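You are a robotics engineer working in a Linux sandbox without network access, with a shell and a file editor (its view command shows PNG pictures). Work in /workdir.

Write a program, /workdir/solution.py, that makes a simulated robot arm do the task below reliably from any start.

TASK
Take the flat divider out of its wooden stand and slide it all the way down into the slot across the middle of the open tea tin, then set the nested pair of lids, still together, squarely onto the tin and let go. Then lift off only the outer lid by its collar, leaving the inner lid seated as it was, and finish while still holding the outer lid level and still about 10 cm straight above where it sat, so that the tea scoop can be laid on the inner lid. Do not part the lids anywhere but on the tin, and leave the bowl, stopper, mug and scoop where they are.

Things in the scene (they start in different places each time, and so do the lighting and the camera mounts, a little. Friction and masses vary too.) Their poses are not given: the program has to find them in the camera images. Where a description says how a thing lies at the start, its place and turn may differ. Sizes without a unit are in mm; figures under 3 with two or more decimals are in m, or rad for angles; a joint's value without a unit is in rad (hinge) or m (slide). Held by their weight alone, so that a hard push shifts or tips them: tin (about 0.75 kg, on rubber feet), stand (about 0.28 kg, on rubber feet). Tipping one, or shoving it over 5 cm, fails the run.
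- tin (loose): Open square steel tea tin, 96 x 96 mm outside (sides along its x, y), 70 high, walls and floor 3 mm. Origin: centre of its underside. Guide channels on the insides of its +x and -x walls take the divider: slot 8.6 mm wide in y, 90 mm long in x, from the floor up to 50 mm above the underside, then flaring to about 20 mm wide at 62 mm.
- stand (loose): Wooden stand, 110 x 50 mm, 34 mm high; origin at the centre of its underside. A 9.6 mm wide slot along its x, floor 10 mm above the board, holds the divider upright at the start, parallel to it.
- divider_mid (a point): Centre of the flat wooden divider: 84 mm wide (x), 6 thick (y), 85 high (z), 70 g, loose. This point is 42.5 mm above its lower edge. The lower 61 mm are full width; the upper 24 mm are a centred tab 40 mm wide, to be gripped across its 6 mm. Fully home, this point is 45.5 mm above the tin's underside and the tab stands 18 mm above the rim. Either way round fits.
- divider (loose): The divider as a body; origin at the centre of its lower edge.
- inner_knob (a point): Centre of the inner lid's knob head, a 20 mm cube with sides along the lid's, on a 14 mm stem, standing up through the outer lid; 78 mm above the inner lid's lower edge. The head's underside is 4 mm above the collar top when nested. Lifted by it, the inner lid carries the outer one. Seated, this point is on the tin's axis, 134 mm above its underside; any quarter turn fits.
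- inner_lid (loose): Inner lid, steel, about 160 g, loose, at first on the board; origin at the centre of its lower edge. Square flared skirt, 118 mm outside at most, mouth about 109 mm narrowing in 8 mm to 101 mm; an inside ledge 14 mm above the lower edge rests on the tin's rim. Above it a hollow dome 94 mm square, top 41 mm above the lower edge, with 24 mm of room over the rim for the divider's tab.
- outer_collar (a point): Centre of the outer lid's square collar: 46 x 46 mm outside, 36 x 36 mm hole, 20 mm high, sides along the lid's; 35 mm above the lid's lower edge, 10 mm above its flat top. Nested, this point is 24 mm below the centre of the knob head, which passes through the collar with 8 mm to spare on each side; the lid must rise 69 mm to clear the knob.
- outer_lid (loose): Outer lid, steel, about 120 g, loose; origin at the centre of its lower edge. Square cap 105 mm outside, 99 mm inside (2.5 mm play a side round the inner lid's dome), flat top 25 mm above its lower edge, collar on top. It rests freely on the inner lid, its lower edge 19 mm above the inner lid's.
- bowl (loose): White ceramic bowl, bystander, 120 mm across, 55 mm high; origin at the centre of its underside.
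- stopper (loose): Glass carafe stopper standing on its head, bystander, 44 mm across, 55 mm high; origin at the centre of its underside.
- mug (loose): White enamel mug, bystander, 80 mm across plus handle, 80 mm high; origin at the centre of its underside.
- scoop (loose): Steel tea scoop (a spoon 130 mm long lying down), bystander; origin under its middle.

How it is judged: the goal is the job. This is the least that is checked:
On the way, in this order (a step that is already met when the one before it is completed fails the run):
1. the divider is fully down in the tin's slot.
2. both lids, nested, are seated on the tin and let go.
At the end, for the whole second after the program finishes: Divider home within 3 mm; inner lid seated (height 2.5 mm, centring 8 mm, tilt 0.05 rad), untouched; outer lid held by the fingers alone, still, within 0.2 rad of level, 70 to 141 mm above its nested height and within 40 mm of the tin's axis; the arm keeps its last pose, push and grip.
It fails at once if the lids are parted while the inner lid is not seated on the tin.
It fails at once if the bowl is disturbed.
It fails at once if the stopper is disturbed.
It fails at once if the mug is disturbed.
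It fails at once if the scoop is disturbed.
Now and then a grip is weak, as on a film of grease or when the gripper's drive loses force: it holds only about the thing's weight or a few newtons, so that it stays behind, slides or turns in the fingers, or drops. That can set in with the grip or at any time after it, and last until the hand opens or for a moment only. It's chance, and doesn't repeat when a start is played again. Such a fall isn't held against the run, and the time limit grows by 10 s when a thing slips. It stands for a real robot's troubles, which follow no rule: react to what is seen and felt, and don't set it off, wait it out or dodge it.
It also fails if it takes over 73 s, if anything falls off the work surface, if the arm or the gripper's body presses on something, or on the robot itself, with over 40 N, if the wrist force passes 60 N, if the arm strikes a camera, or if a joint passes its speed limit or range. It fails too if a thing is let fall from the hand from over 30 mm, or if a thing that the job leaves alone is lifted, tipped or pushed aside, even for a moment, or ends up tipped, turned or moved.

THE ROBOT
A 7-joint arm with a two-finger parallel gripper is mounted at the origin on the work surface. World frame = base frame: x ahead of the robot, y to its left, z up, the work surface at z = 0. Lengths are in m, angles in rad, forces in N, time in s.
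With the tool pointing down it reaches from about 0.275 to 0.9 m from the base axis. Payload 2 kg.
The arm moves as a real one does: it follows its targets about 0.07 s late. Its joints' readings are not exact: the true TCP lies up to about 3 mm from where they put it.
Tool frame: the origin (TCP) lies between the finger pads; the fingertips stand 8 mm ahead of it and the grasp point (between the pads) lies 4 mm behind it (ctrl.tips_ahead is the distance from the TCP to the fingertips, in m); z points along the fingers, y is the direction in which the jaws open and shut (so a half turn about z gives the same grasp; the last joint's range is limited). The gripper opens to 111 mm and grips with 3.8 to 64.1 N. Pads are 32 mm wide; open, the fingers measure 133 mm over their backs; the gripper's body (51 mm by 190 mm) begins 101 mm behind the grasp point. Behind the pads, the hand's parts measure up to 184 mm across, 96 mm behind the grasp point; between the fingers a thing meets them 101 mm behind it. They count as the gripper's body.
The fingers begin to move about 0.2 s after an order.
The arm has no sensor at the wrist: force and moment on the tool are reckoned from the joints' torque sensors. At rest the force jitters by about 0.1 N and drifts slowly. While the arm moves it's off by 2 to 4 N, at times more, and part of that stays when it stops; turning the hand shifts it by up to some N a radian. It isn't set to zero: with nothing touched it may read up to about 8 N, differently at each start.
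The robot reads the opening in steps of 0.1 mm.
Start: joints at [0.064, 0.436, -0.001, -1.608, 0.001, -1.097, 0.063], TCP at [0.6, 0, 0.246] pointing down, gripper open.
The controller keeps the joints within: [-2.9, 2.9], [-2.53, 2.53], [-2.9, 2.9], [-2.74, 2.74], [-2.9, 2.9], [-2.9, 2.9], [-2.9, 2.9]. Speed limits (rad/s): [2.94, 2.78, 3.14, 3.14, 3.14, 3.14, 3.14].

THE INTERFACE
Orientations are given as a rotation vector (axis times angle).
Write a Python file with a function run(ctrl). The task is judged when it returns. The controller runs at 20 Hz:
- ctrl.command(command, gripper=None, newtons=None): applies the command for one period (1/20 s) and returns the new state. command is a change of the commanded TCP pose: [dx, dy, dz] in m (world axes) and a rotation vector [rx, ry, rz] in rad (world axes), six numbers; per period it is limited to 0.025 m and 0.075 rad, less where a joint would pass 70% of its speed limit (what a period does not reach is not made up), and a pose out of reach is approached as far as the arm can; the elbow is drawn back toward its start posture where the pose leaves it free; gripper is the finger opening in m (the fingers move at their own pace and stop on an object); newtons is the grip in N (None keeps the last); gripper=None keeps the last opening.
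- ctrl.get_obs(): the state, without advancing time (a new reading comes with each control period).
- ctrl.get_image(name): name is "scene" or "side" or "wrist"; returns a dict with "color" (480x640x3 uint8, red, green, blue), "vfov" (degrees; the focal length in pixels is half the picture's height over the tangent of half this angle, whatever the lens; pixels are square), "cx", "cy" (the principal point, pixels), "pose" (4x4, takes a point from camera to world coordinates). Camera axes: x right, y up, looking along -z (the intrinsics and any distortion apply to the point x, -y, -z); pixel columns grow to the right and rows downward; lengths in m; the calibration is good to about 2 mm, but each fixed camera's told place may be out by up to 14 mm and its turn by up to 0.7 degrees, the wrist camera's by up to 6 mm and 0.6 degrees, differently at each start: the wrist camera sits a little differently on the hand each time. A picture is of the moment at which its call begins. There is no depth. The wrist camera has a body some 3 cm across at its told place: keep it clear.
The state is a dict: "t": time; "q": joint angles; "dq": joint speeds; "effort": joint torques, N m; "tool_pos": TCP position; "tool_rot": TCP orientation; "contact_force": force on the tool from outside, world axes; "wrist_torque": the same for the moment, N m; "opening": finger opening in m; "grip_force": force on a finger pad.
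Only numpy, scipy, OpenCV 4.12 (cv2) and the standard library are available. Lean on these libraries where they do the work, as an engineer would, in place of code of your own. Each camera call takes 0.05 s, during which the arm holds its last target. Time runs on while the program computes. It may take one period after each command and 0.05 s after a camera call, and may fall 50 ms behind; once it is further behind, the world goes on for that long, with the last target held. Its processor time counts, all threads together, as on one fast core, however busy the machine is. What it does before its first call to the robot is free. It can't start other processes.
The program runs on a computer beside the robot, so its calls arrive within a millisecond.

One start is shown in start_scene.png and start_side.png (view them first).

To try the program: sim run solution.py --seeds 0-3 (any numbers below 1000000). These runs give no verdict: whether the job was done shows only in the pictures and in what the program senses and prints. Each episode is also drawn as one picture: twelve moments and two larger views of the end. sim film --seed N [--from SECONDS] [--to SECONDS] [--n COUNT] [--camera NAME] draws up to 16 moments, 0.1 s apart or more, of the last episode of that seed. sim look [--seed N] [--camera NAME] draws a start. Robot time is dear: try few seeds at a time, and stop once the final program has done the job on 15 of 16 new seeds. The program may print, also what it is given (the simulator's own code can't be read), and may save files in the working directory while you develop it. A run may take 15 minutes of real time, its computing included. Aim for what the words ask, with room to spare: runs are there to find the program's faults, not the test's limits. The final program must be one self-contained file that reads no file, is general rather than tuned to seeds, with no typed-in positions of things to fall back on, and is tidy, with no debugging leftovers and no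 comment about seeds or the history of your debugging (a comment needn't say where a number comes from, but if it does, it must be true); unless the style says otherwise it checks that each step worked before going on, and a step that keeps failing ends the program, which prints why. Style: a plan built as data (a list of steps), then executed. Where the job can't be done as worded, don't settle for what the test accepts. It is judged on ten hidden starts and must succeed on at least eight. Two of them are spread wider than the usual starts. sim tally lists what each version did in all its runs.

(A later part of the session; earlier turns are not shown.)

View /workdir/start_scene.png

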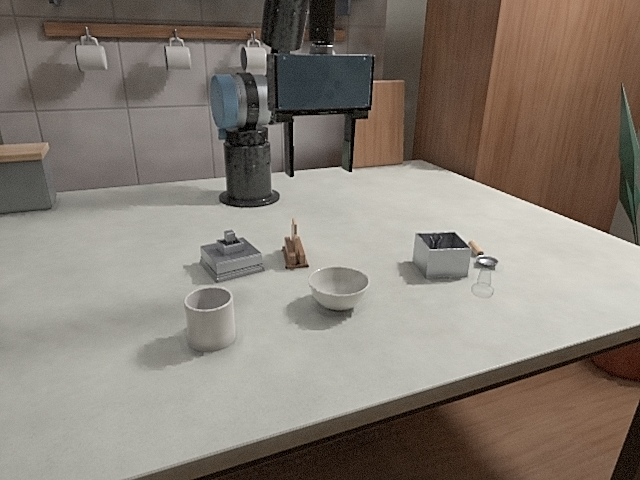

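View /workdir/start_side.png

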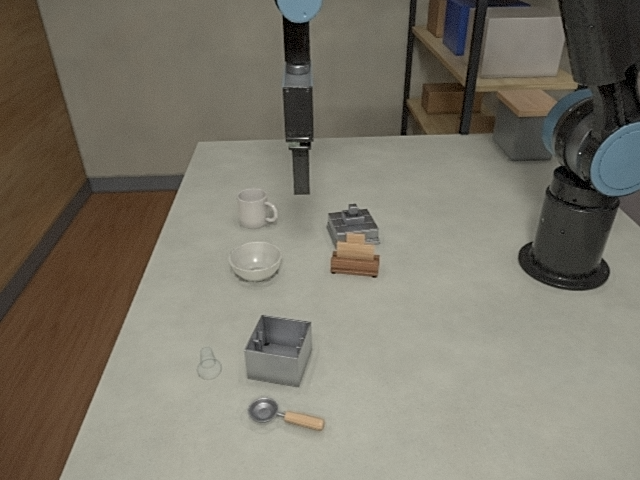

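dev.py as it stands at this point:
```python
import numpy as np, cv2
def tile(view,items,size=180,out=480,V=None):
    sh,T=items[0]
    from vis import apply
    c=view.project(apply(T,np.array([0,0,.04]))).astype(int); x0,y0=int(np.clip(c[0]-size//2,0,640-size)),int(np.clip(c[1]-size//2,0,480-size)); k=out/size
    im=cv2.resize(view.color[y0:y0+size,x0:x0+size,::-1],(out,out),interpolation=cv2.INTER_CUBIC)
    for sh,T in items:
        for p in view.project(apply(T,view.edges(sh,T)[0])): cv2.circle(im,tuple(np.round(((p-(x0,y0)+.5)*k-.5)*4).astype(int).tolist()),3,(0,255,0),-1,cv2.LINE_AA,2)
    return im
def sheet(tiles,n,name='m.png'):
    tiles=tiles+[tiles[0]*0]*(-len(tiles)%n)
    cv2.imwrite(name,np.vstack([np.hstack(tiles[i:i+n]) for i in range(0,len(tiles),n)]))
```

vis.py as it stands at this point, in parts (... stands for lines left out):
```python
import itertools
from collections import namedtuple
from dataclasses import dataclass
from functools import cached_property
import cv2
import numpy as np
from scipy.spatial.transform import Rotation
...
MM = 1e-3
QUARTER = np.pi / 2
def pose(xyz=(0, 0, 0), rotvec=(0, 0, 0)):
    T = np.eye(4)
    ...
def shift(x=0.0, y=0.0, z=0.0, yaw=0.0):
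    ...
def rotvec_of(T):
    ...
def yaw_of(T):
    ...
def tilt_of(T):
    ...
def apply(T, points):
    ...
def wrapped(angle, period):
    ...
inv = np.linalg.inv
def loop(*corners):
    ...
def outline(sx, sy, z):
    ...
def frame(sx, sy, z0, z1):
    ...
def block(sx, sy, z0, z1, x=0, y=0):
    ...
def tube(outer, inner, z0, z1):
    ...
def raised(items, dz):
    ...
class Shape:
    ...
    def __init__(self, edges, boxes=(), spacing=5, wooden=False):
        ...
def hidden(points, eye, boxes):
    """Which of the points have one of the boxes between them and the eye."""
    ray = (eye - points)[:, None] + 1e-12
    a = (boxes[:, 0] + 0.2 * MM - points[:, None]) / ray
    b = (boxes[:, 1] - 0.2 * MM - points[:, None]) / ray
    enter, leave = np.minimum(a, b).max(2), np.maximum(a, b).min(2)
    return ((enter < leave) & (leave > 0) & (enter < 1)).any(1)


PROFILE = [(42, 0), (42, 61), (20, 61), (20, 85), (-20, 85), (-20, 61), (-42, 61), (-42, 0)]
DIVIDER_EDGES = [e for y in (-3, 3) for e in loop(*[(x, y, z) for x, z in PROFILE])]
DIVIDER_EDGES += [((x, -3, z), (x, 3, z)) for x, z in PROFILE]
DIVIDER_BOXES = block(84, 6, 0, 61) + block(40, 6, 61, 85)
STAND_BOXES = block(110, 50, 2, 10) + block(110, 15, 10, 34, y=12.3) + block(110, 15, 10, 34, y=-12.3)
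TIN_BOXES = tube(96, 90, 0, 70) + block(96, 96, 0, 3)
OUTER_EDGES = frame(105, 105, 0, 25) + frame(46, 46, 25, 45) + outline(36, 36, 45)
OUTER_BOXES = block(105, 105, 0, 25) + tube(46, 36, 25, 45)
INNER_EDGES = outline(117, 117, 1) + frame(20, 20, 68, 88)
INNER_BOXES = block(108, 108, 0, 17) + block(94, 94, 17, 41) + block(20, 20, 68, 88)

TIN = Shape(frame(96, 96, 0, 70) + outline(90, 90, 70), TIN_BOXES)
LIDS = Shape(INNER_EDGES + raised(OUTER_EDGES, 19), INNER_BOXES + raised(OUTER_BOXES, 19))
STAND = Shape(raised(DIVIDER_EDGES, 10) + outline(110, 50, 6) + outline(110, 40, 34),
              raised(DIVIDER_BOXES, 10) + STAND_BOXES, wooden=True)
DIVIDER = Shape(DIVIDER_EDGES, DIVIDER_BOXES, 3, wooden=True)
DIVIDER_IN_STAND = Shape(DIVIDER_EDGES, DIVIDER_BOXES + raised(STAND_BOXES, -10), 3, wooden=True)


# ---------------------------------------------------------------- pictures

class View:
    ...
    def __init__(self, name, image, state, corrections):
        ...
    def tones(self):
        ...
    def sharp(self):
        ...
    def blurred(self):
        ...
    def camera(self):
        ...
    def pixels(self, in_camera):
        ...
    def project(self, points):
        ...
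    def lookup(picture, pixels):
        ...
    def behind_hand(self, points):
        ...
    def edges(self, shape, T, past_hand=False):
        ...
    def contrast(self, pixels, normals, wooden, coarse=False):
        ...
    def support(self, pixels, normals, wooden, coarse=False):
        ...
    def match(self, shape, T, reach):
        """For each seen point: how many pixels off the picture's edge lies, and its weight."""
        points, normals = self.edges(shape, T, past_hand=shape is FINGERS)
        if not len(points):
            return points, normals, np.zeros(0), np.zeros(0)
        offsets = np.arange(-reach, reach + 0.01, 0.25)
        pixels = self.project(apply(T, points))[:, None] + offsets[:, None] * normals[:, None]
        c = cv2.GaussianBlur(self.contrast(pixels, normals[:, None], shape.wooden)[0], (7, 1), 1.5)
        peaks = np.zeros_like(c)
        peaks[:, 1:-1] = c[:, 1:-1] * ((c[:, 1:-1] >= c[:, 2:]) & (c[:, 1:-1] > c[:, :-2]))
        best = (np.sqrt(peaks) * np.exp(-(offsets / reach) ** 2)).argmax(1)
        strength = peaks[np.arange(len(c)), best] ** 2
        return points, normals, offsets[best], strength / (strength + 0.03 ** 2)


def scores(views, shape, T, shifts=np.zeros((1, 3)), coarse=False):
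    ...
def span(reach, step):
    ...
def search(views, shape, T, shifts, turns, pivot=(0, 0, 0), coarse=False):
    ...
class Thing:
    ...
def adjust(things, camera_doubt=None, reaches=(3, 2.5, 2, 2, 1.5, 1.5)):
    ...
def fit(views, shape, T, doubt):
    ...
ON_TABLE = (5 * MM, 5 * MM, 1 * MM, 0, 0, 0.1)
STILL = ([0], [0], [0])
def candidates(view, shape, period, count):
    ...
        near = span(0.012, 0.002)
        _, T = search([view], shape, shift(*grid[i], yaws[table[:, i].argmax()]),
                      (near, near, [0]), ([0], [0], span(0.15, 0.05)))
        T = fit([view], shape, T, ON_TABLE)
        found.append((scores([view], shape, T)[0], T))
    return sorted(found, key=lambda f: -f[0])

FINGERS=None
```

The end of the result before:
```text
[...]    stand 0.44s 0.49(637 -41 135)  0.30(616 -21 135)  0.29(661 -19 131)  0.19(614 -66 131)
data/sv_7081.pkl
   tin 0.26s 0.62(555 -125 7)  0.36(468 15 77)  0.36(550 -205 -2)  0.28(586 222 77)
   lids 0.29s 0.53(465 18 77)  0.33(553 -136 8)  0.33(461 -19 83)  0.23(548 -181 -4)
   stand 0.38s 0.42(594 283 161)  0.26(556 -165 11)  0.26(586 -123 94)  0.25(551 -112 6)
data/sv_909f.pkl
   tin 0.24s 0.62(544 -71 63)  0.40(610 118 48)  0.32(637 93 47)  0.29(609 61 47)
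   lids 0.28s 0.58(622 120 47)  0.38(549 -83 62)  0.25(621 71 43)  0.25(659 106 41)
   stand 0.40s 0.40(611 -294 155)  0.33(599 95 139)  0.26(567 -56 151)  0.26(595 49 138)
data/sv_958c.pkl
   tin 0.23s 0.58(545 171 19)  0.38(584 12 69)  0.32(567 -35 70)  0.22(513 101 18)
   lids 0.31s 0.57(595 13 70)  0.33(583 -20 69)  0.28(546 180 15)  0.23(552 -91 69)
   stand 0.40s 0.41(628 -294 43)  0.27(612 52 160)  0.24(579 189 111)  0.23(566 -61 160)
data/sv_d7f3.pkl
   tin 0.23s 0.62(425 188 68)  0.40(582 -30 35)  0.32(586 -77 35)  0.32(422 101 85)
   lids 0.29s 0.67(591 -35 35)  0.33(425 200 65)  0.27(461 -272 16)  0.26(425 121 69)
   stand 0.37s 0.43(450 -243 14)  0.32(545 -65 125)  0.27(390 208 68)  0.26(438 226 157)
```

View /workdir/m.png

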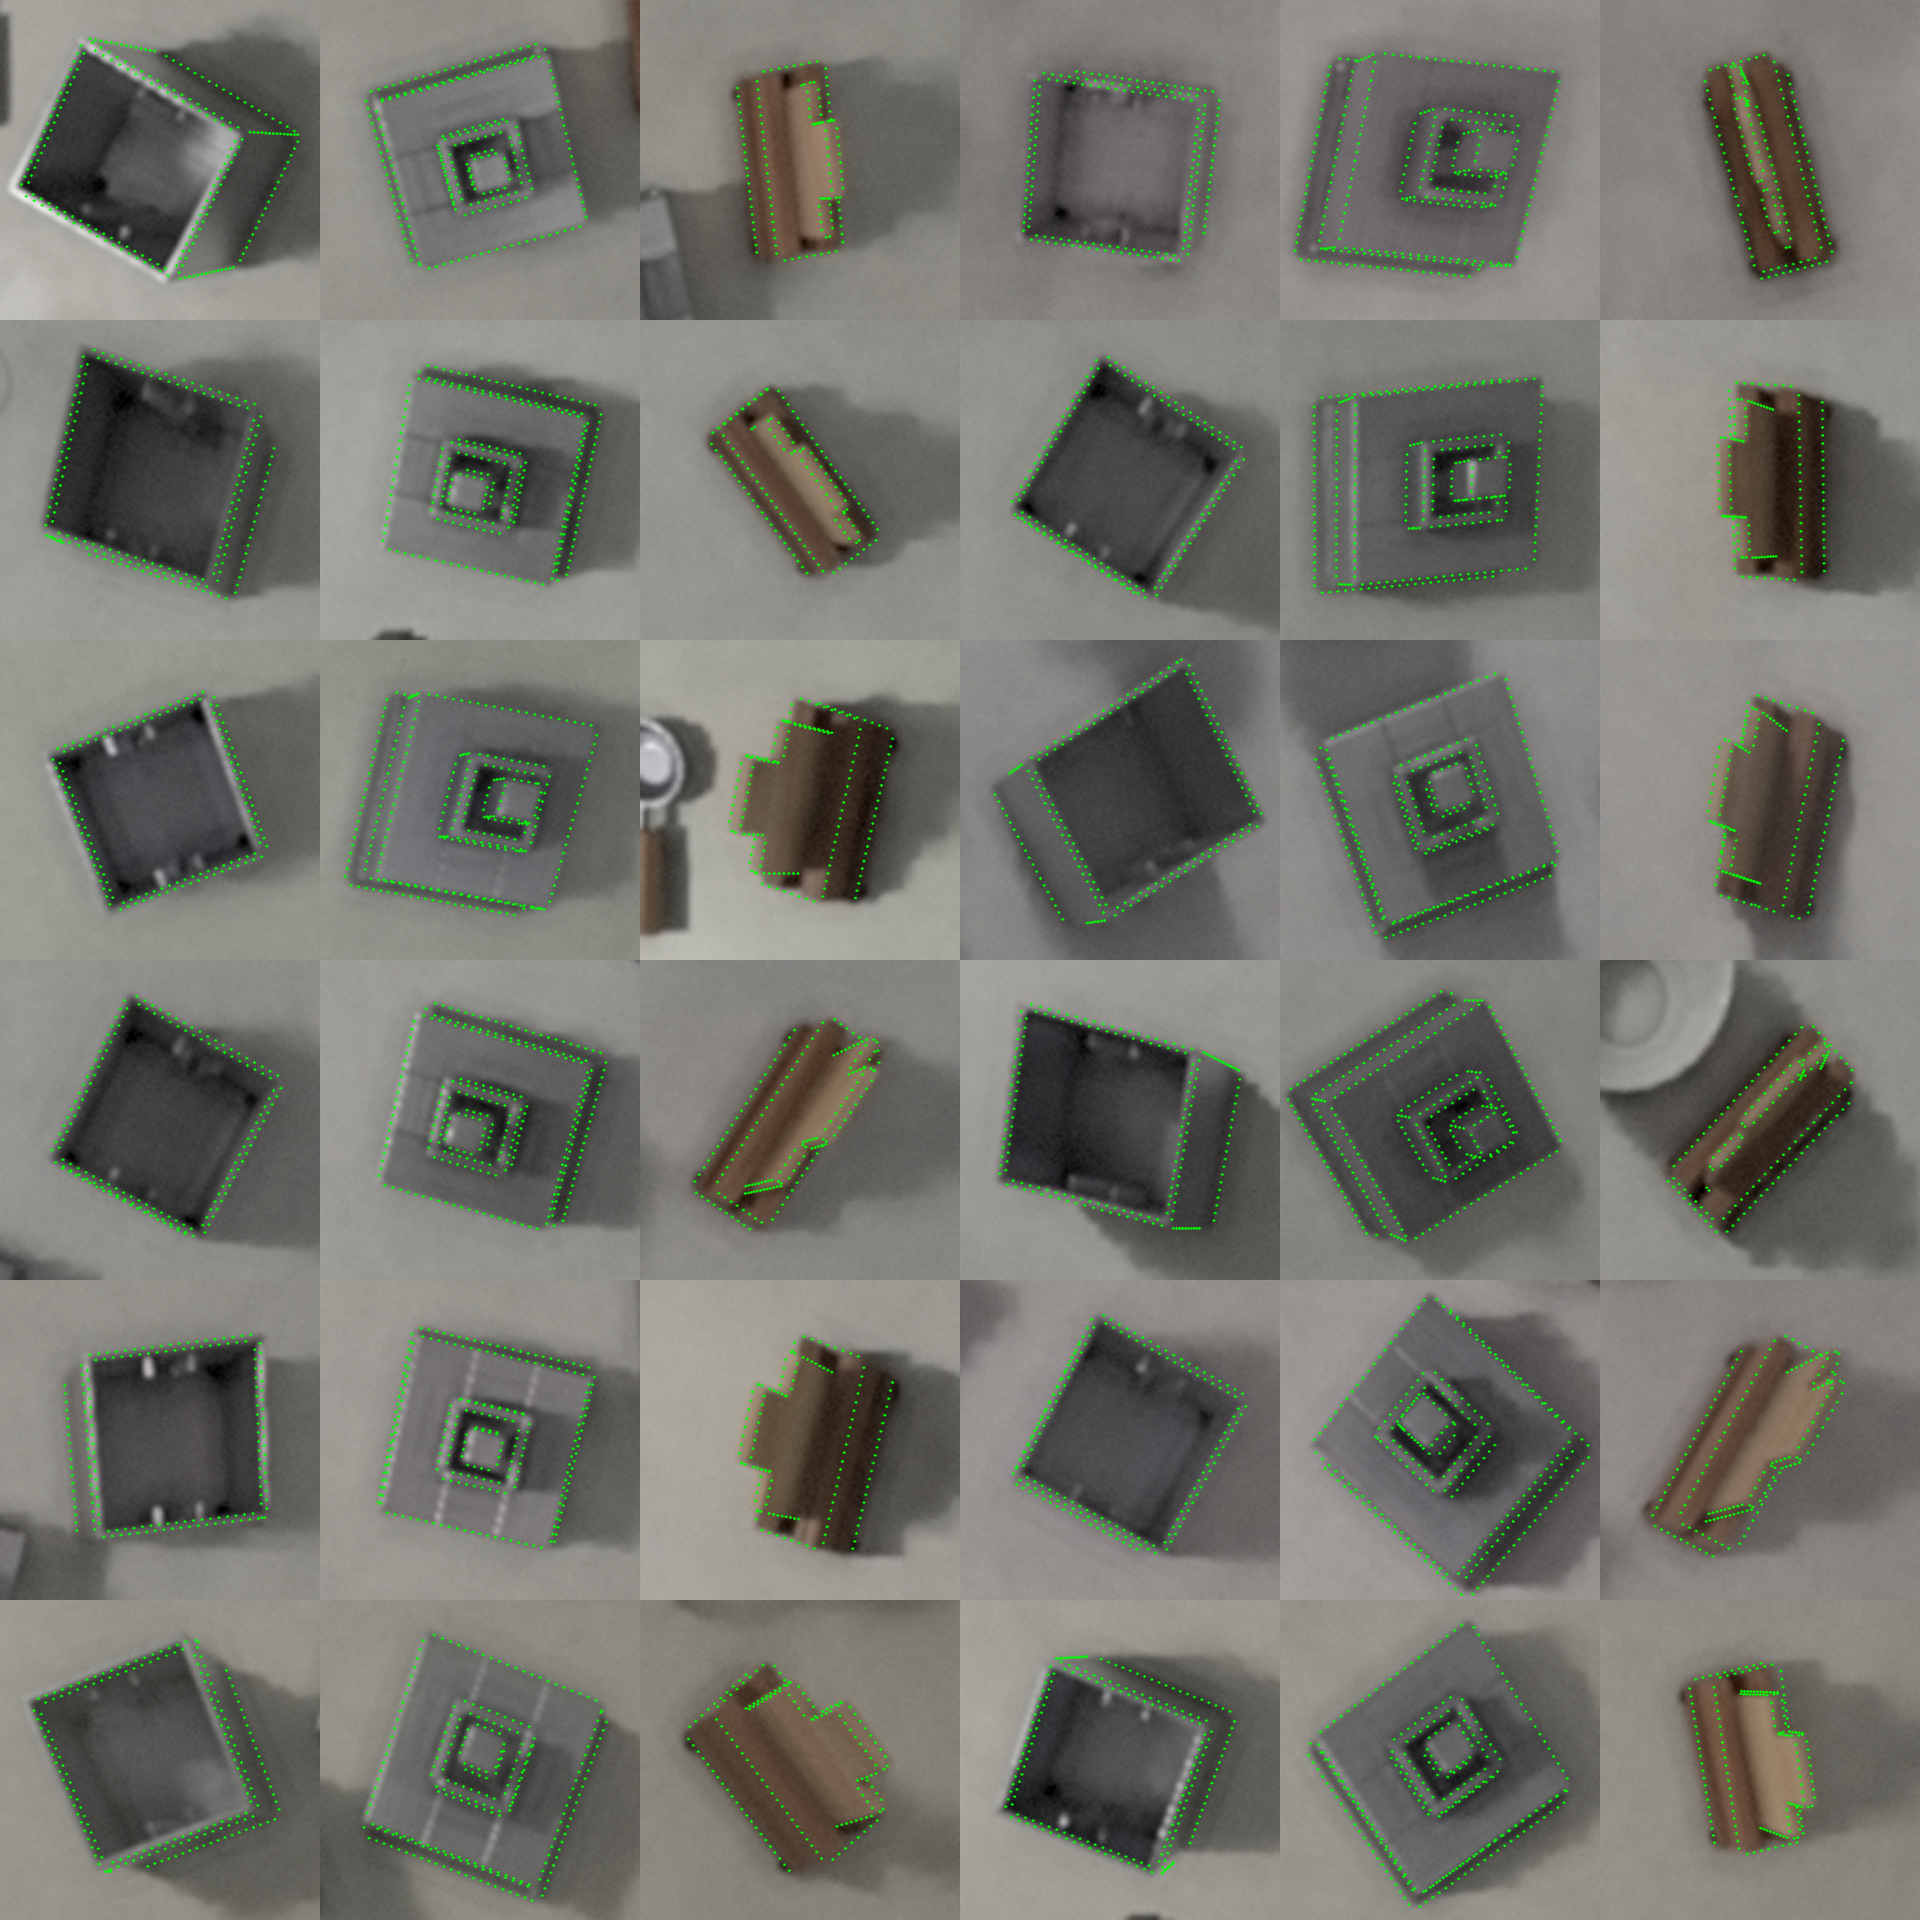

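```bash
cd /workdir; cat > t4.py <<'E'
import vis
from vis import *
from dev import *
import pickle,glob,time
np.set_printoptions(precision=2,suppress=True,linewidth=170)
E=[]
for s in (-1,1):
    E+=[((16,s*66.5,-85),(16,s*66.5,7)),((16,s*59,8),(16,s*66,8)),((-15,s*55.5,7),(14,s*55.5,7)),((-15,s*55.5,-22),(-15,s*55.5,6))]
E+=[((25.5,-20,-105),(25.5,20,-105))]
F=vis.FINGERS=Shape(E,spacing=2)
lab=np.concatenate([[i]*max(2,round(np.linalg.norm(np.subtract(*e))/2)) for i,e in enumerate(E)])
tiles=[];R=[];M=[]
for f in sorted(glob.glob('data/sv_*')):
    d=pickle.load(open(f,'rb')); C={n:np.eye(4) for n in ('wrist','scene','side')}
    v=View('wrist',d[0],d[0]['obs'],C)
    F0=Shape(E[:-1],spacing=2); vis.FINGERS=F0
    adjust([Thing(F0,v.tool,[v],(0,)*6)],{'wrist':(.004,)*3+(.006,)*3},reaches=(16,12,8,6,4,3,2,2))
    vis.FINGERS=F
    p,n,e,w=v.match(F,v.tool,3)
    idx=[np.abs(F.points-q).sum(1).argmin() for q in p]
    r=[np.median(e[lab[idx]==i]) for i in range(len(E))]; R.append(r)
    M.append(np.r_[C['wrist'][:3,3]*1e3,rotvec_of(C['wrist'])*1e3])
    print(f,M[-1],np.array(r))
    im=cv2.resize(v.color[240:380,130:530,::-1],None,fx=2.4,fy=2.4,interpolation=cv2.INTER_CUBIC)
    for p in v.project(apply(v.tool,F.points)): cv2.circle(im,tuple(np.round((p-(130,240)+.5)*2.4-.5).astype(int).tolist()),1,(0,255,0),-1)
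    tiles.append(im)
print(np.mean(M,0),np.std(M,0),np.mean(R,0))
sheet(tiles,2)
E
python3 t4.py
```

View /workdir/m.png

```text
data/sv_07f8.pkl [-2.45 -1.34  2.95 20.66  2.48  6.36] [ 0.    0.88  0.     nan  0.   -2.25  0.     nan -0.12]
data/sv_0b35.pkl [-2.11  1.    5.88 21.34 -0.84  4.06] [ 0.   -2.62  0.     nan  0.   -0.5  -0.12   nan -0.25]
data/sv_2287.pkl [ 1.32  1.98  3.59 22.28 -2.7   1.96] [ 0.   -2.    0.     nan  0.   -3.    0.     nan -0.62]
data/sv_24da.pkl [-1.18 -1.62 -1.65 19.78 -8.98 -4.68] [ 0.25 -2.12  0.     nan  0.   -3.    0.     nan  0.12]
data/sv_25b6.pkl [ 2.06  0.4   2.87 20.06 -5.18 -5.45] [ 0.12 -3.    0.     nan  0.   -2.5  -0.25   nan  0.12]
data/sv_2b42.pkl [ 3.31 -0.08  2.06 21.02  0.93  2.77] [ 0.25 -2.25  0.     nan  0.   -1.88  0.     nan -0.5 ]
data/sv_4e2b.pkl [-0.57 -1.9  -0.03 19.73 -5.84 -3.45] [ 0.12 -0.62  0.     nan  0.   -2.38  0.     nan -0.38]
data/sv_4fbf.pkl [  0.65   2.88   0.39   7.44 -13.19 -30.2 ] [ 0.   -0.88 -0.75   nan  0.   -0.62 -0.62   nan  0.12]
data/sv_7081.pkl [-0.5   1.92  4.5  20.59 -0.02  3.18] [ 0.   -2.75  0.     nan  0.   -1.62  0.     nan -0.25]
data/sv_909f.pkl [-0.45  4.52 -2.03 18.59 -0.67  4.49] [ 0.25 -2.25  0.     nan  0.    2.62  0.     nan -0.62]
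data/sv_958c.pkl [-2.    0.86  3.3  12.6  -5.77  1.72] [ 0.25 -2.25  0.     nan  0.   -0.5   0.     nan  0.12]
data/sv_d7f3.pkl [ 2.86 -0.54 -1.27 19.14  2.13  2.68] [ 0.   -0.5   0.     nan  0.   -2.    0.     nan  0.25]
[ 0.08  0.67  1.71 18.6  -3.14 -1.38] [1.87 1.85 2.47 4.09 4.57 9.41] [ 0.1  -1.7  -0.06   nan  0.   -1.47 -0.08   nan -0.17]
numpy/_core/fromnumeric.py:3860: RuntimeWarning: Mean of empty slice.
  return _methods._mean(a, axis=axis, dtype=dtype,
numpy/_core/_methods.py:144: RuntimeWarning: invalid value encountered in scalar divide
  ret = ret.dtype.type(ret / rcount)
```

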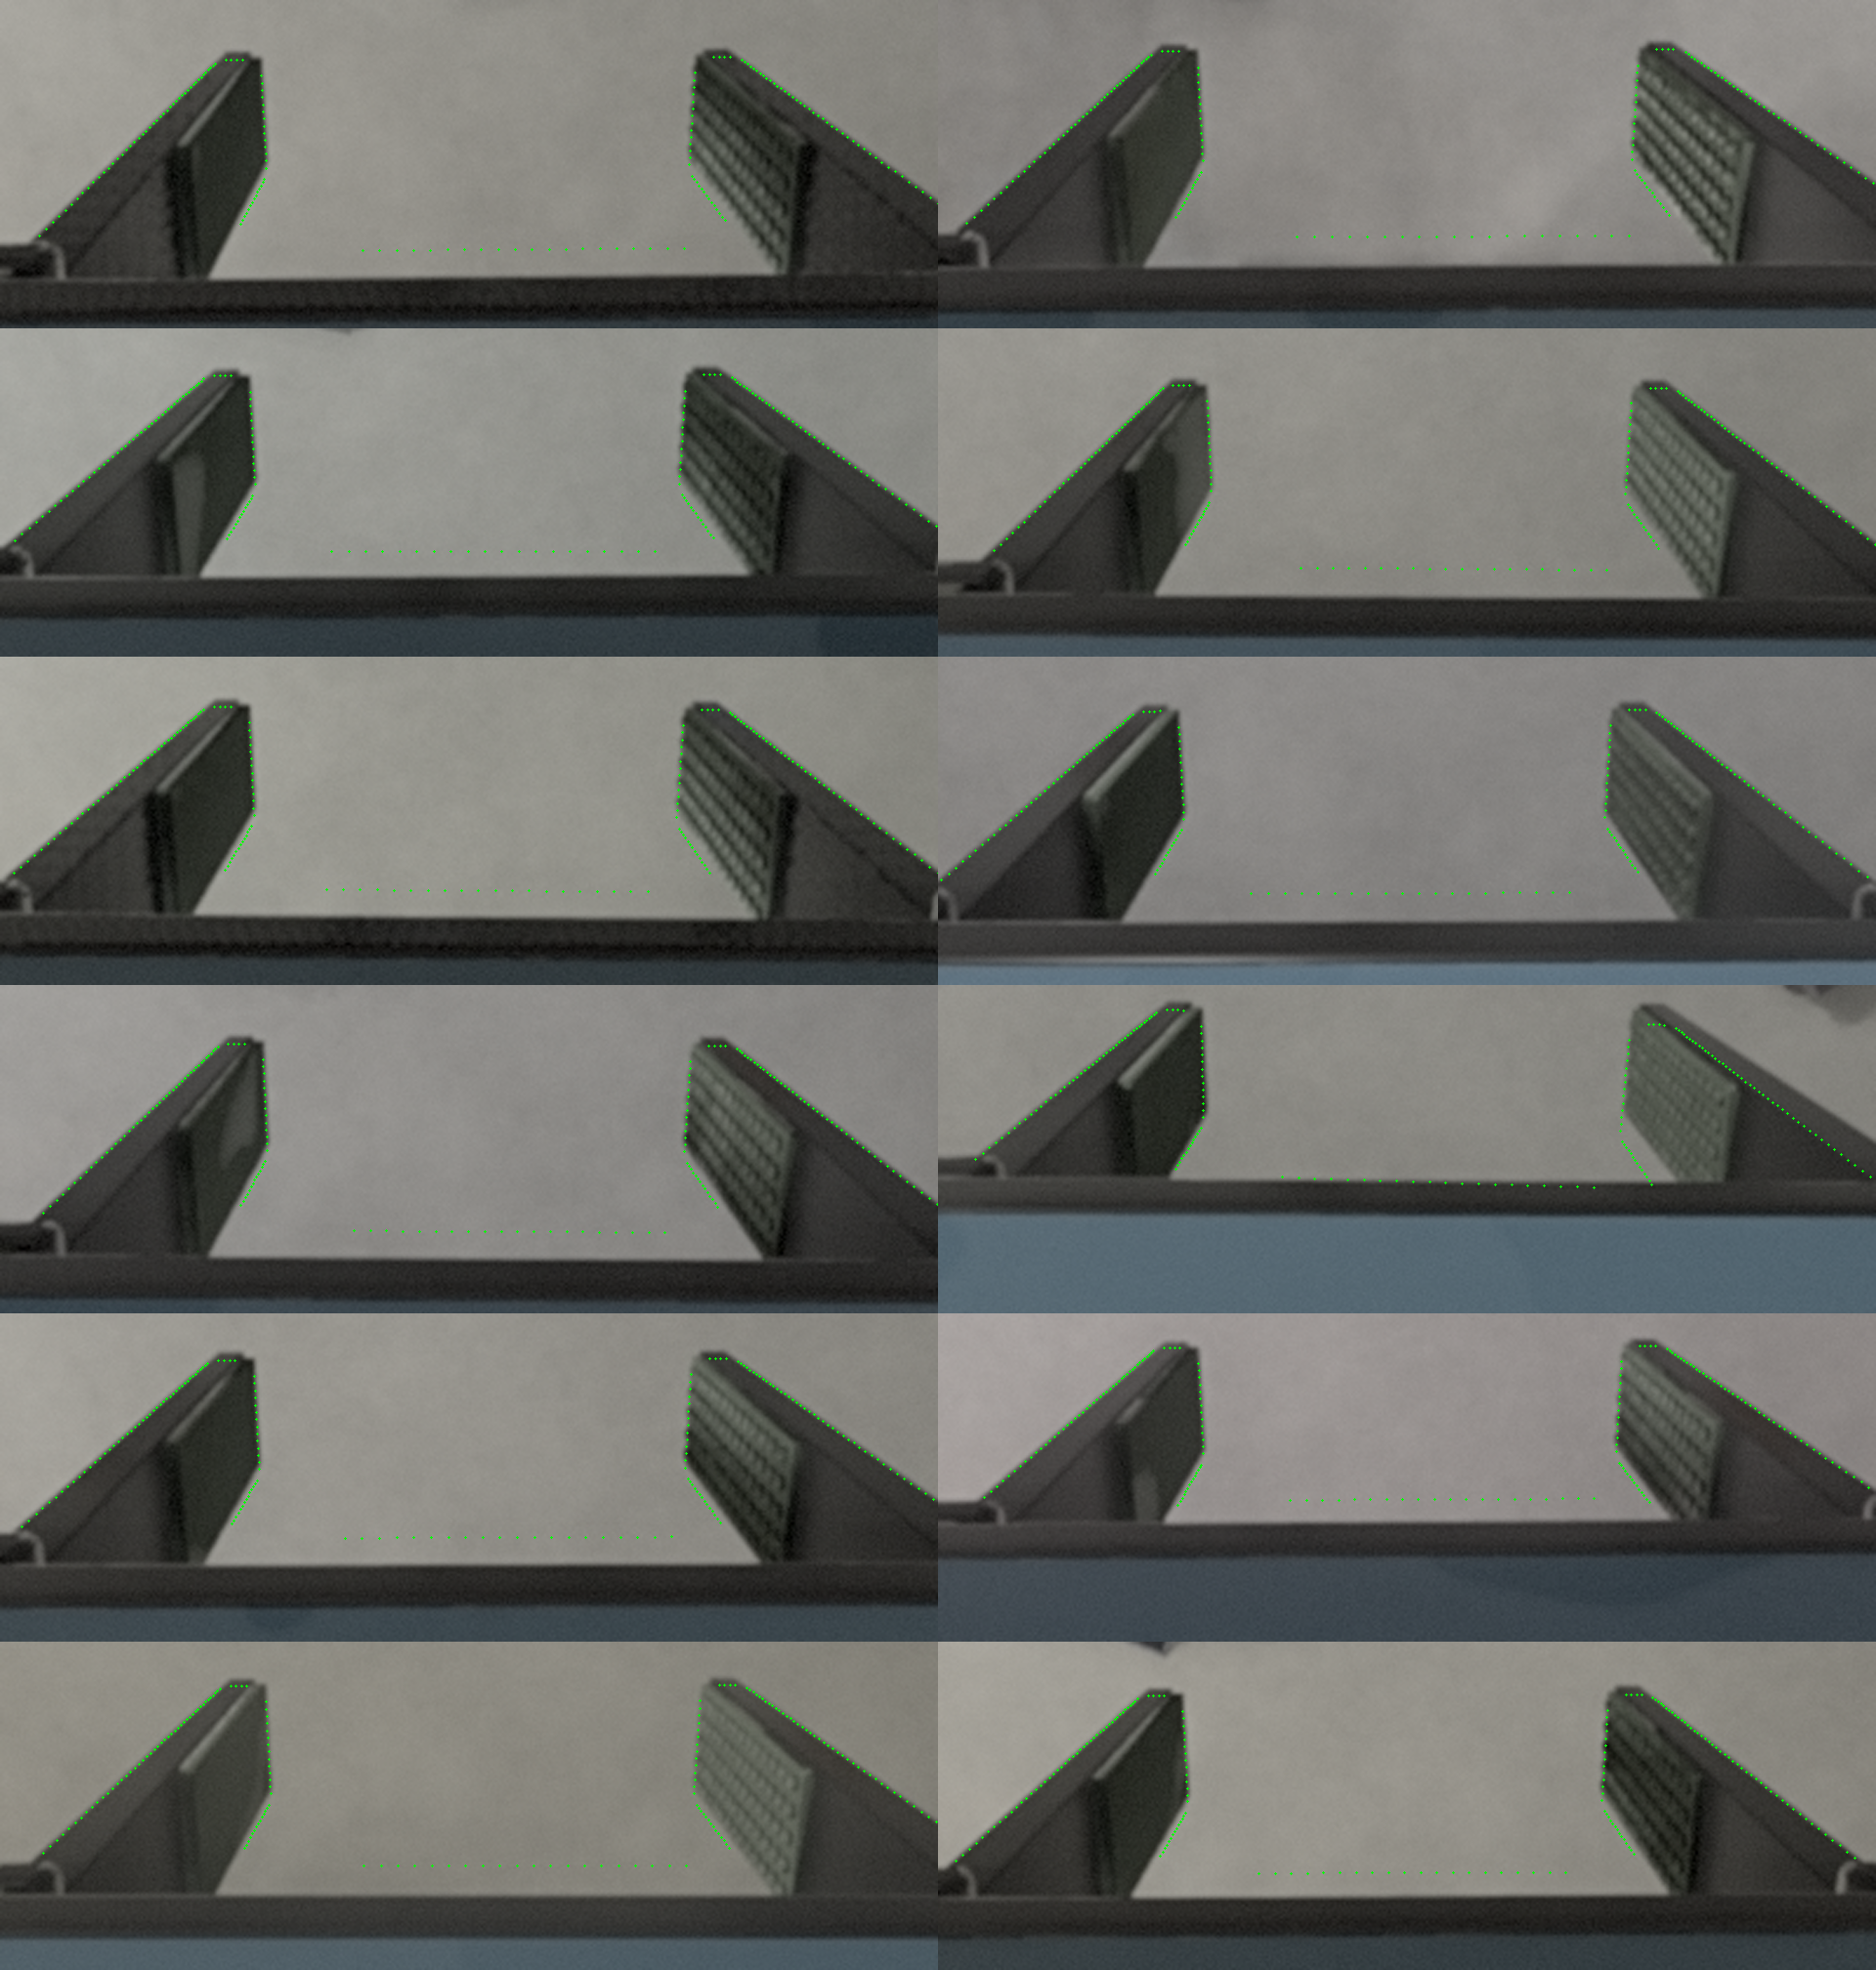

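```bash
cd /workdir; python3 - <<'E'
s=open('vis.py').read()
s=s.replace("\nFINGERS=None\n","").replace("self.edges(shape, T, past_hand=shape is FINGERS)","self.edges(shape, T)")
s=s.replace("DIVIDER = Shape(","""INNER = Shape(INNER_EDGES, INNER_BOXES + raised(OUTER_BOXES, 19), 3)
OUTER = Shape(OUTER_EDGES, OUTER_BOXES + raised(INNER_BOXES, -19))
DIVIDER_IN_TIN = Shape(DIVIDER_EDGES, DIVIDER_BOXES + raised(TIN_BOXES, -3), 3, wooden=True)
DIVIDER = Shape(""")
s+='''

def find_all(view):
    """Tin, lids and stand: the best-supported choice in which no two share a place."""
    options = [candidates(view, shape, period, 3) for shape, period in
               ((TIN, QUARTER), (LIDS, QUARTER), (STAND, np.pi))]
    choices = [c for c in itertools.product(*options) if min(s for s, _ in c) > 0.25 and
               all(apart(a[1], b[1]) > 0.075 for a, b in itertools.combinations(c, 2))]
    if not choices:
        raise Failure("the tin, the lids and the stand are not all in sight")
    return [T for _, T in max(choices, key=lambda c: sum(s for s, _ in c))]


def apart(A, B):
    return np.linalg.norm(A[:2, 3] - B[:2, 3])


def locate(views, shape, T, reach, doubt=ON_TABLE):
    """Pose of an upright shape that is within `reach` of T."""
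    wide, near = span(reach, 2 * MM), span(3 * MM, 0.75 * MM)
    _, T = search(views, shape, T, (wide, wide, [0]), ([0], [0], span(0.09, 0.03)))
    _, T = search(views, shape, T, (near, near, [0]), ([0], [0], span(0.015, 0.015)))
    return fit(views, shape, T, doubt)


def guide_evidence(views, tin):
    """How much the picture changes along the tin's x walls where guide channels would be."""
    points = np.array(list(itertools.product((-42, -40, 40, 42), range(-15, 16), (58,)))) * MM
    total = 0
    for view in views:
        pixels = view.project(apply(tin, points))
        along = view.project(apply(tin, points + (0, MM, 0))) - pixels
        along /= np.linalg.norm(along, axis=1, keepdims=True)
        total += view.contrast(pixels[None], along, False)[0].mean()
    return total


def register(view, things):
    """Shift a fixed camera sideways until the things' outlines fall on the picture's edges."""
    for reach, step, coarse in ((0.04, 0.003, True), (0.005, 0.001, False)):
        moves = np.array(list(itertools.product(span(reach, step), span(reach, step), [0])))
        total = sum(scores([view], t.shape, t.pose, moves @ view.camera[:3, :3].T, coarse) for t in things)
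        view.corrections[view.name] = view.corrections[view.name] @ pose(-moves[total.argmax()])


# --------------------------------------------------------------------- arm

class Failure(Exception):
    """A step did not work."""


DOWN = pose(rotvec=(np.pi, 0, 0))
PERIOD = 0.05
OPEN = 0.111


def azimuth(T):
    return np.arctan2(T[1, 3], T[0, 3])


def squared(T, period, yaw=None):
    """The pose of T's symmetric turns that is nearest the yaw (by default, facing from the base)."""
    yaw = azimuth(T) if yaw is None else yaw
    return T @ shift(yaw=-period * np.round(wrapped(yaw_of(T) - yaw, 2 * np.pi) / period))


def level(T):
    return shift(*T[:3, 3], yaw_of(T))


def at_height(T, z):
    return shift(z=z - T[2, 3]) @ T


class Arm:
    def __init__(self, ctrl):
        self.ctrl = ctrl
        self.state = ctrl.get_obs()
        self.target = self.tool
        self.corrections = {name: np.eye(4) for name in ("wrist", "scene", "side")}
        self.width = None

    @property
    def tool(self):
        return pose(self.state["tool_pos"], self.state["tool_rot"])

    @property
    def force(self):
        return np.array(self.state["contact_force"])

    def send(self, move=(0, 0, 0), turn=(0, 0, 0), **grip):
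        self.state = self.ctrl.command([*move, *turn], **grip)
        if self.width and self.state["opening"] < self.width - 3 * MM:
            self.width = None
            raise Failure("it slipped out of the fingers")

    def wait(self, seconds):
        for _ in range(round(seconds / PERIOD)):
            self.send()

    def step_to(self, T):
        move, turn = T[:3, 3] - self.target[:3, 3], rotvec_of(T @ inv(self.target))
        self.target = T
        self.send(move, turn)

    def move(self, goal, speed=0.4, ramp=0.35, limit=None):
        """Go straight to the goal. With a limit, stop when the force changes by that much; say if it did."""
        start, rest = self.target, self.force
        move, turn = goal[:3, 3] - start[:3, 3], rotvec_of(goal @ inv(start))
        cruise = max(np.linalg.norm(move) / speed, np.linalg.norm(turn) / 1.4, ramp)
        rates = np.convolve(np.ones(int(np.ceil(cruise / PERIOD))), np.hanning(round(ramp / PERIOD) + 2)[1:-1])
        for part in np.cumsum(rates) / rates.sum():
            self.step_to(nudged(start, move * part, turn * part))
            if limit and np.linalg.norm(self.force - rest) > limit:
                self.step_to(at_height(self.target, self.tool[2, 3]))
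                return True
        return False

    def settle(self):
        """Let the arm catch up, then take out what it still lacks of its target."""
        self.wait(0.15)
        for _ in range(6):
            lack, turn = self.target[:3, 3] - self.tool[:3, 3], rotvec_of(self.target @ inv(self.tool))
            if np.linalg.norm(lack) < 0.6 * MM and np.linalg.norm(turn) < 0.004:
                break
            self.send(0.6 * lack, 0.6 * turn)
            self.wait(0.1)

    def rise(self, z, **how):
        if self.target[2, 3] < z:
            self.move(at_height(self.target, z), **how)

    def set_opening(self, opening, wait=False):
        self.width = None
        self.send(gripper=opening)
        for _ in range(30 if wait else 0):
            if abs(self.state["opening"] - opening) < 3 * MM:
                break
            self.send()

    def grip(self, width, newtons):
        self.send(gripper=0.0, newtons=newtons)
        openings = []
        while len(openings) < 40 and not (len(openings) > 7 and np.ptp(openings[-4:]) < 0.25 * MM):
            self.send()
            openings.append(self.state["opening"])
        if abs(openings[-1] - width) > 2.5 * MM:
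            raise Failure(f"the fingers stopped at {openings[-1] / MM:.1f} mm, not at {width / MM:.0f} mm")
        self.width = openings[-1]

    def look(self, names=("wrist", "scene", "side")):
        views = []
        for name in names:
            self.state = self.ctrl.get_obs()
            views.append(View(name, self.ctrl.get_image(name), self.state, self.corrections))
        return views


def nudged(T, move, turn):
    out = pose(T[:3, 3] + move, turn)
    out[:3, :3] = out[:3, :3] @ T[:3, :3]
    return out


# --------------------------------------------------------------------- job

SURVEY = shift(0.44, 0, 0.44) @ DOWN
CLEAR = 0.105
HOME = shift(z=3 * MM)
SEATED = shift(z=56 * MM)
NESTED = shift(z=19 * MM)
TAB_GRIP = shift(z=59 * MM) @ DOWN
KNOB_GRIP = shift(z=78 * MM) @ DOWN
COLLAR_GRIP = shift(z=38.5 * MM) @ DOWN
LOOSE = (3 * MM, 3 * MM, 3 * MM, 0.05, 0.05, 0.05)


class Job:
    def __init__(self, ctrl):
        self.arm = Arm(ctrl)
        self.tin = self.lids = self.stand = self.divider = self.outer = None
        self.in_hand = None

    def view_from_above(self, T, z=0.135, names=("wrist",)):
        self.arm.move(at_height(level(T) @ shift(x=-0.03), z) @ DOWN)
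        self.arm.wait(0.2)
        return self.arm.look(names)

    def view_twice(self, T):
        """Wrist pictures from two hand turns a quarter turn apart, ending along T's x."""
        across = squared(T @ shift(yaw=QUARTER), np.pi)
        return self.view_from_above(across) + self.view_from_above(T)

    def survey(self):
        self.arm.move(SURVEY)
        self.arm.wait(0.2)
        self.overview = self.arm.look()
        self.tin, self.lids, self.stand = find_all(self.overview[0])

    def measure(self):
        arm = self.arm
        lids = squared(self.lids, QUARTER, 0)
        views = self.view_from_above(lids)
        lids = Thing(LIDS, lids, views, ON_TABLE)

        tin = squared(self.tin, QUARTER, 0)
        stand = squared(self.stand, np.pi)
        views = self.view_from_above(tin) + self.view_from_above(squared(tin @ shift(yaw=QUARTER), np.pi, yaw_of(squared(stand @ shift(yaw=QUARTER), np.pi))))
        seen = [locate([v], TIN, tin, 0.02) for v in views]
        axes = [v.camera[:2, :2] for v in views]
        offset = np.linalg.solve(axes[0] - axes[1], seen[1][:2, 3] - seen[0][:2, 3])
        arm.corrections["wrist"] = arm.corrections["wrist"] @ shift(*offset)
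        tin = Thing(TIN, shift(*(axes[0] @ offset)) @ seen[0], views, ON_TABLE)
        lids.pose = locate(lids.views, LIDS, lids.pose, 0.02)

        views = self.view_twice(stand)
        stand = Thing(STAND, locate(views, STAND, stand, 0.02), views, ON_TABLE)
        things = [tin, lids, stand]
        wrist = {"wrist": (4 * MM,) * 3 + (0.005,) * 3}
        adjust(things, wrist, (3, 2, 2))
        for view in self.overview[1:]:
            register(view, things)
        for thing in things:
            thing.views = thing.views + self.overview[1:]
        adjust(things, wrist | {name: (8 * MM,) * 3 + (0.007,) * 3 for name in ("scene", "side")})
        weakest = min(scores(t.views, t.shape, t.pose)[0] for t in things)
        if weakest < 0.25:
            raise Failure("the close views do not bear out the survey")

        turns = [tin.pose, tin.pose @ shift(yaw=QUARTER)]
        evidence = [guide_evidence(tin.views[:2], T) for T in turns]
        self.tin, self.lids, self.stand = turns[np.argmax(evidence)], lids.pose, stand.pose
        self.divider = locate(stand.views, DIVIDER_IN_STAND, stand.pose @ shift(z=10 * MM), 4 * MM)

    def take(self, T, grip, width, newtons, room):
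        arm = self.arm
        goal = T @ grip
        arm.set_opening(width + room)
        arm.move(at_height(goal, min(arm.target[2, 3], goal[2, 3] + 0.05)))
        arm.settle()
        if arm.move(goal, speed=0.08, ramp=0.2, limit=12):
            raise Failure("the fingers met something on the way down")
        arm.settle()
        arm.grip(width, newtons)
        self.in_hand = inv(arm.tool) @ T

    def held_pose(self, shape):
        """Look at the thing in the hand and note where it now sits in the fingers."""
        views = self.arm.look()
        tool = views[0].tool
        pads = inv(self.in_hand)[:3, 3]
        T = tool @ self.in_hand
        _, T = search(views, shape, T, (span(6 * MM, 2 * MM), [0], np.arange(-36, 5, 2) * MM),
                      ([0], span(0.42, 0.06), [0]), pads)
        T = fit(views, shape, T, (3 * MM, 0.3 * MM, 3 * MM, 0.003, 0.05, 0.003))
        if scores(views, shape, T)[0] < 0.2:
            raise Failure("it is not to be seen in the fingers")
        self.in_hand = inv(tool) @ T
        return T

    def put(self, T, **how):
        return self.arm.move(T @ inv(self.in_hand), **how)

    def lift(self, shape):
        arm = self.arm
        start = arm.target @ self.in_hand
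        if self.put(at_height(start, CLEAR), speed=0.12, limit=20):
            raise Failure("it is stuck")
        arm.wait(0.1)
        self.held_pose(shape)

    def carry(self, shape, goal, hover):
        arm = self.arm
        self.put(at_height(goal, CLEAR), speed=0.25, ramp=0.45)
        arm.wait(0.15)
        self.held_pose(shape)
        self.put(at_height(goal, hover), speed=0.1, ramp=0.2)
        arm.settle()

    def lower(self, goal):
        arm = self.arm
        if not self.put(shift(z=6 * MM) @ goal, speed=0.05, ramp=0.2, limit=9):
            self.put(shift(z=-3 * MM) @ goal, speed=0.015, ramp=0.1, limit=5)
        arm.wait(0.1)
        short = (arm.tool @ self.in_hand)[2, 3] - goal[2, 3]
        if short > 5 * MM:
            raise Failure(f"it stopped {short / MM:.0f} mm too high")

    def grip_divider(self):
        self.take(level(squared(self.divider, np.pi)), TAB_GRIP, 6 * MM, 20, 24 * MM)

    def lift_divider(self):
        self.lift(DIVIDER)

    def carry_divider(self):
        self.tin = squared(self.tin, np.pi)
        self.carry(DIVIDER, self.tin, 0.078)

    def insert_divider(self):
        self.lower(self.tin @ HOME)

    def release_divider(self):
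        self.arm.set_opening(0.026, wait=True)
        self.arm.rise(0.135, speed=0.2)
        self.arm.set_opening(OPEN)
        self.arm.wait(0.1)
        views = self.arm.look()
        _, T = search(views, DIVIDER_IN_TIN, self.tin @ HOME, (span(3 * MM, MM), span(2 * MM, MM), np.arange(-2, 30) * MM), STILL)
        self.divider = fit(views, DIVIDER_IN_TIN, T, LOOSE)
        off = (inv(self.tin @ HOME) @ self.divider)[:3, 3]
        if abs(off[2]) > 3 * MM:
            raise Failure("the divider is not home")

    def grip_lids(self):
        lids = squared(self.lids, QUARTER, yaw_of(self.tin))
        views = self.view_from_above(lids, names=("wrist", "scene", "side"))
        lids = locate(views, LIDS, lids, 4 * MM)
        self.lids = fit(views, INNER, lids, (1.5 * MM, 1.5 * MM, 0, 0, 0, 0.02))
        self.take(self.lids, KNOB_GRIP, 20 * MM, 30, 24 * MM)

    def lift_lids(self):
        self.lift(LIDS)

    def carry_lids(self):
        self.tin = squared(self.tin, QUARTER, yaw_of(self.arm.target))
        self.carry(LIDS, self.tin, 0.078)

    def seat_lids(self):
        self.lower(self.tin @ SEATED)

    def release_lids(self):
        self.arm.set_opening(0.05, wait=True)
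        self.arm.set_opening(OPEN)
        self.arm.rise(0.17, speed=0.2, ramp=0.2)
        views = self.view_from_above(self.tin, 0.19, ("wrist", "scene", "side"))
        self.lids = locate(views, LIDS, self.tin @ SEATED, 4 * MM, LOOSE)
        self.outer = fit(views, OUTER, self.lids @ NESTED, ON_TABLE)
        off = inv(self.tin @ SEATED) @ self.lids
        if abs(off[2, 3]) > 3 * MM or tilt_of(off) > 0.04:
            raise Failure("the lids are not seated")

    def grip_collar(self):
        self.take(level(self.outer), COLLAR_GRIP, 46 * MM, 25, 24 * MM)

    def lift_outer(self):
        arm = self.arm
        start = arm.target
        arm.move(shift(z=0.025) @ start, speed=0.04, ramp=0.2)
        arm.move(shift(z=0.1) @ start, speed=0.1)
        arm.settle()
        self.held_pose(OUTER)


Step = namedtuple("Step", "name action")
PLAN = [Step(f.__name__, f) for f in (
    Job.survey, Job.measure, Job.grip_divider, Job.lift_divider, Job.carry_divider, Job.insert_divider,
    Job.release_divider, Job.grip_lids, Job.lift_lids, Job.carry_lids, Job.seat_lids, Job.release_lids,
    Job.grip_collar, Job.lift_outer)]


def run(ctrl):
    job = Job(ctrl)
    for step in PLAN:
        try:
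            step.action(job)
            print(f"{job.arm.state['t']:5.1f} s  {step.name}")
        except Failure as why:
            print(f"{job.arm.state['t']:5.1f} s  {step.name} failed: {why}")
            job.arm.wait(1)
            job.arm.look()
            return
'''
open('solution.py','w').write(s)
E
cat > hooks.py <<'E'

# ======== development hooks (not part of the solution) ========
import pickle, hashlib, time, traceback
np.set_printoptions(precision=1, suppress=True, linewidth=170)
_run = run
LOG = {'states': [], 'images': [], 'fits': []}
def _fmt(T): return '%s r%s' % (T[:3,3]*1e3, np.degrees(rotvec_of(T)))
class Rec:
    def __init__(s, c): s.c = c; s.tips_ahead = c.tips_ahead; s.t = 0
    def get_obs(s): return s.c.get_obs()
    def command(s, cmd, **k):
        if 'tamper' in globals(): k = tamper(s, k)
        o = s.c.command(cmd, **k); LOG['states'].append(o); s.t = o['t']; return o
    def get_image(s, n):
        o = s.c.get_obs(); im = s.c.get_image(n); LOG['images'].append((n, im, o)); s.t = o['t']; return im
_names = {id(v): k for k, v in list(globals().items()) if isinstance(v, Shape)}
_adjust = adjust
QUIET = [True]
def adjust(things, camera_doubt=None, *a, **k):
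    before = [t.pose for t in things]
    _adjust(things, camera_doubt, *a, **k)
    if len(LOG['images']) <= 3: return
    for t, b in zip(things, before):
        idx = [next(i for i, x in enumerate(LOG['images']) if x[1]['color'] is v.color) for v in t.views]
        LOG['fits'].append((REC.t, _names.get(id(t.shape), '?'), t.pose, idx, dict(t.views[0].corrections), t.shape.__dict__))
        if VERBOSE: print('      fit', _names.get(id(t.shape)), _fmt(t.pose), 'sc', ' '.join('%.2f' % scores([v], t.shape, t.pose)[0] for v in t.views))
    if camera_doubt and len(camera_doubt) > 1: print('      cams', *[n + _fmt(T) for n, T in things[0].views[0].corrections.items()])
_ge = guide_evidence
def guide_evidence(v, T):
    r = _ge(v, T); print('      guide %.4f yaw %.0f' % (r, np.degrees(yaw_of(T)))); return r
_hp = Job.held_pose
def held_pose(self, *a, **k):
    b = self.in_hand; r = _hp(self, *a, **k); print('      in hand change', _fmt(inv(b) @ self.in_hand)); return r
Job.held_pose = held_pose
VERBOSE = True
def run(ctrl):
    global REC
    REC = Rec(ctrl)
    try: _run(REC)
    except Exception: print(traceback.format_exc())
    finally:
        key = hashlib.md5([x for x in LOG['images'] if x[0] == 'scene'][0][1]['pose'].tobytes()).hexdigest()[:4]
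        print('log', key)
        pickle.dump(LOG, open('data/run_%s.pkl' % key, 'wb'))
E
cat > go.sh <<'E'
#!/bin/bash
cat solution.py hooks.py $2 > devrun.py; sim run devrun.py --seeds $1
E
chmod +x go.sh; ./go.sh 7
```

```text
seed 7: ran (38.12 s, 1.32 s of it while the program computed)
  peaks (forces smoothed over 0.04 s; joint_speed as a share of its limit): {'wrist_N': 17.54, 'joint_speed': 0.56}
  printed:
      1.2 s  survey
          fit TIN [618.6 124.6  -0.4] r[ -0.  -0. -18.] sc 0.67
          fit TIN [620.3 124.   -0.9] r[ -0.    0.  -17.9] sc 0.66
          fit LIDS [432.7 116.5  -0.7] r[  0.    0.  -13.3] sc 0.64
          fit STAND [ 514.7 -112.7   -0.6] r[ 0.   0.  38.1] sc 0.57 0.57
          fit TIN [619.2 123.4  -0.4] r[ -0.    0.  -17.9] sc 0.66 0.66
          fit LIDS [432.9 116.4  -0.3] r[  0.    0.  -13.3] sc 0.64
          fit STAND [ 514.7 -112.6   -1. ] r[ 0.   0.  38.1] sc 0.57 0.57
          fit TIN [619.3 123.3  -0.4] r[ -0.   -0.  -18.4] sc 0.66 0.66 0.59 0.74
          fit LIDS [433.  116.3   0.6] r[  0.    0.  -13.9] sc 0.64 0.53 0.55
          fit STAND [ 514.8 -112.4   -1.9] r[ 0.   0.  37.7] sc 0.56 0.57 0.48 0.37
          cams wrist[ 0.1  0.2 -1.1] r[0.3 0.1 0.4] scene[  1.2   7.3 -14.2] r[-0.1 -0.3  0.1] side[-4.7  5.4  1. ] r[ 0.4  0.4 -0.1]
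          guide 0.1581 yaw -18
          guide 0.0167 yaw 72
          fit DIVIDER_IN_STAND [ 514.9 -112.4    9.8] r[ 0.   0.  37.7] sc 0.61 0.64 0.62 0.38
      9.2 s  measure
     12.3 s  grip_divider
          fit DIVIDER [ 514.1 -113.   106.3] r[-0.1  0.2 37.7] sc 0.46 0.65 0.48
          in hand change [-1.1  0.2  1. ] r[ 0.   0.3 -0. ]
     13.7 s  lift_divider
          fit DIVIDER [620.2 123.5 103. ] r[  0.1  -0.5 -18.5] sc 0.55 0.56 0.56
          in hand change [ 1.4  0.3 -0.8] r[ 0.1 -0.6 -0. ]
     16.5 s  carry_divider
     18.7 s  insert_divider
          fit DIVIDER_IN_TIN [620.1 123.6   3.5] r[  1.   -0.2 -19.1] sc 0.63 0.30 0.53
     20.0 s  release_divider
          fit LIDS [433.  116.3   0.7] r[  0.    0.  -13.9] sc 0.61 0.52 0.57
          fit INNER [433.  116.9   0.7] r[  0.    0.  -14.1] sc 0.53 0.47 0.67
     24.1 s  grip_lids
          fit LIDS [433.9 116.7 106.3] r[  0.1  -0.3 -14.1] sc 0.64 0.53 0.52
          in hand change [ 0.5 -0.2 -0.4] r[ 0.1 -0.2 -0. ]
     25.4 s  lift_lids
          fit LIDS [619.9 123.5 105.6] r[ -0.1   0.2 -18.4] sc 0.55 0.57 0.59
          in hand change [0.  0.2 0.1] r[-0.1  0.2  0.1]
     28.4 s  carry_lids
     29.5 s  seat_lids
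          fit LIDS [618.6 123.7  56.2] r[  0.3   0.5 -18.3] sc 0.57 0.55 0.56
          fit OUTER [618.7 123.5  75.1] r[  0.3   0.5 -18.2] sc 0.60 0.58 0.60
     31.2 s  release_lids
     34.5 s  grip_collar
          fit OUTER [620.6 123.2 175.4] r[ -0.2  -0.8 -18.3] sc 0.56 0.60 0.58
          in hand change [ 1.9  0.4 -0.4] r[-0.1 -0.8 -0.1]
     36.7 s  lift_outer
    log 2287
seed 7 drawn, picture: /workdir/pics/film_23_7.png
1 run
```

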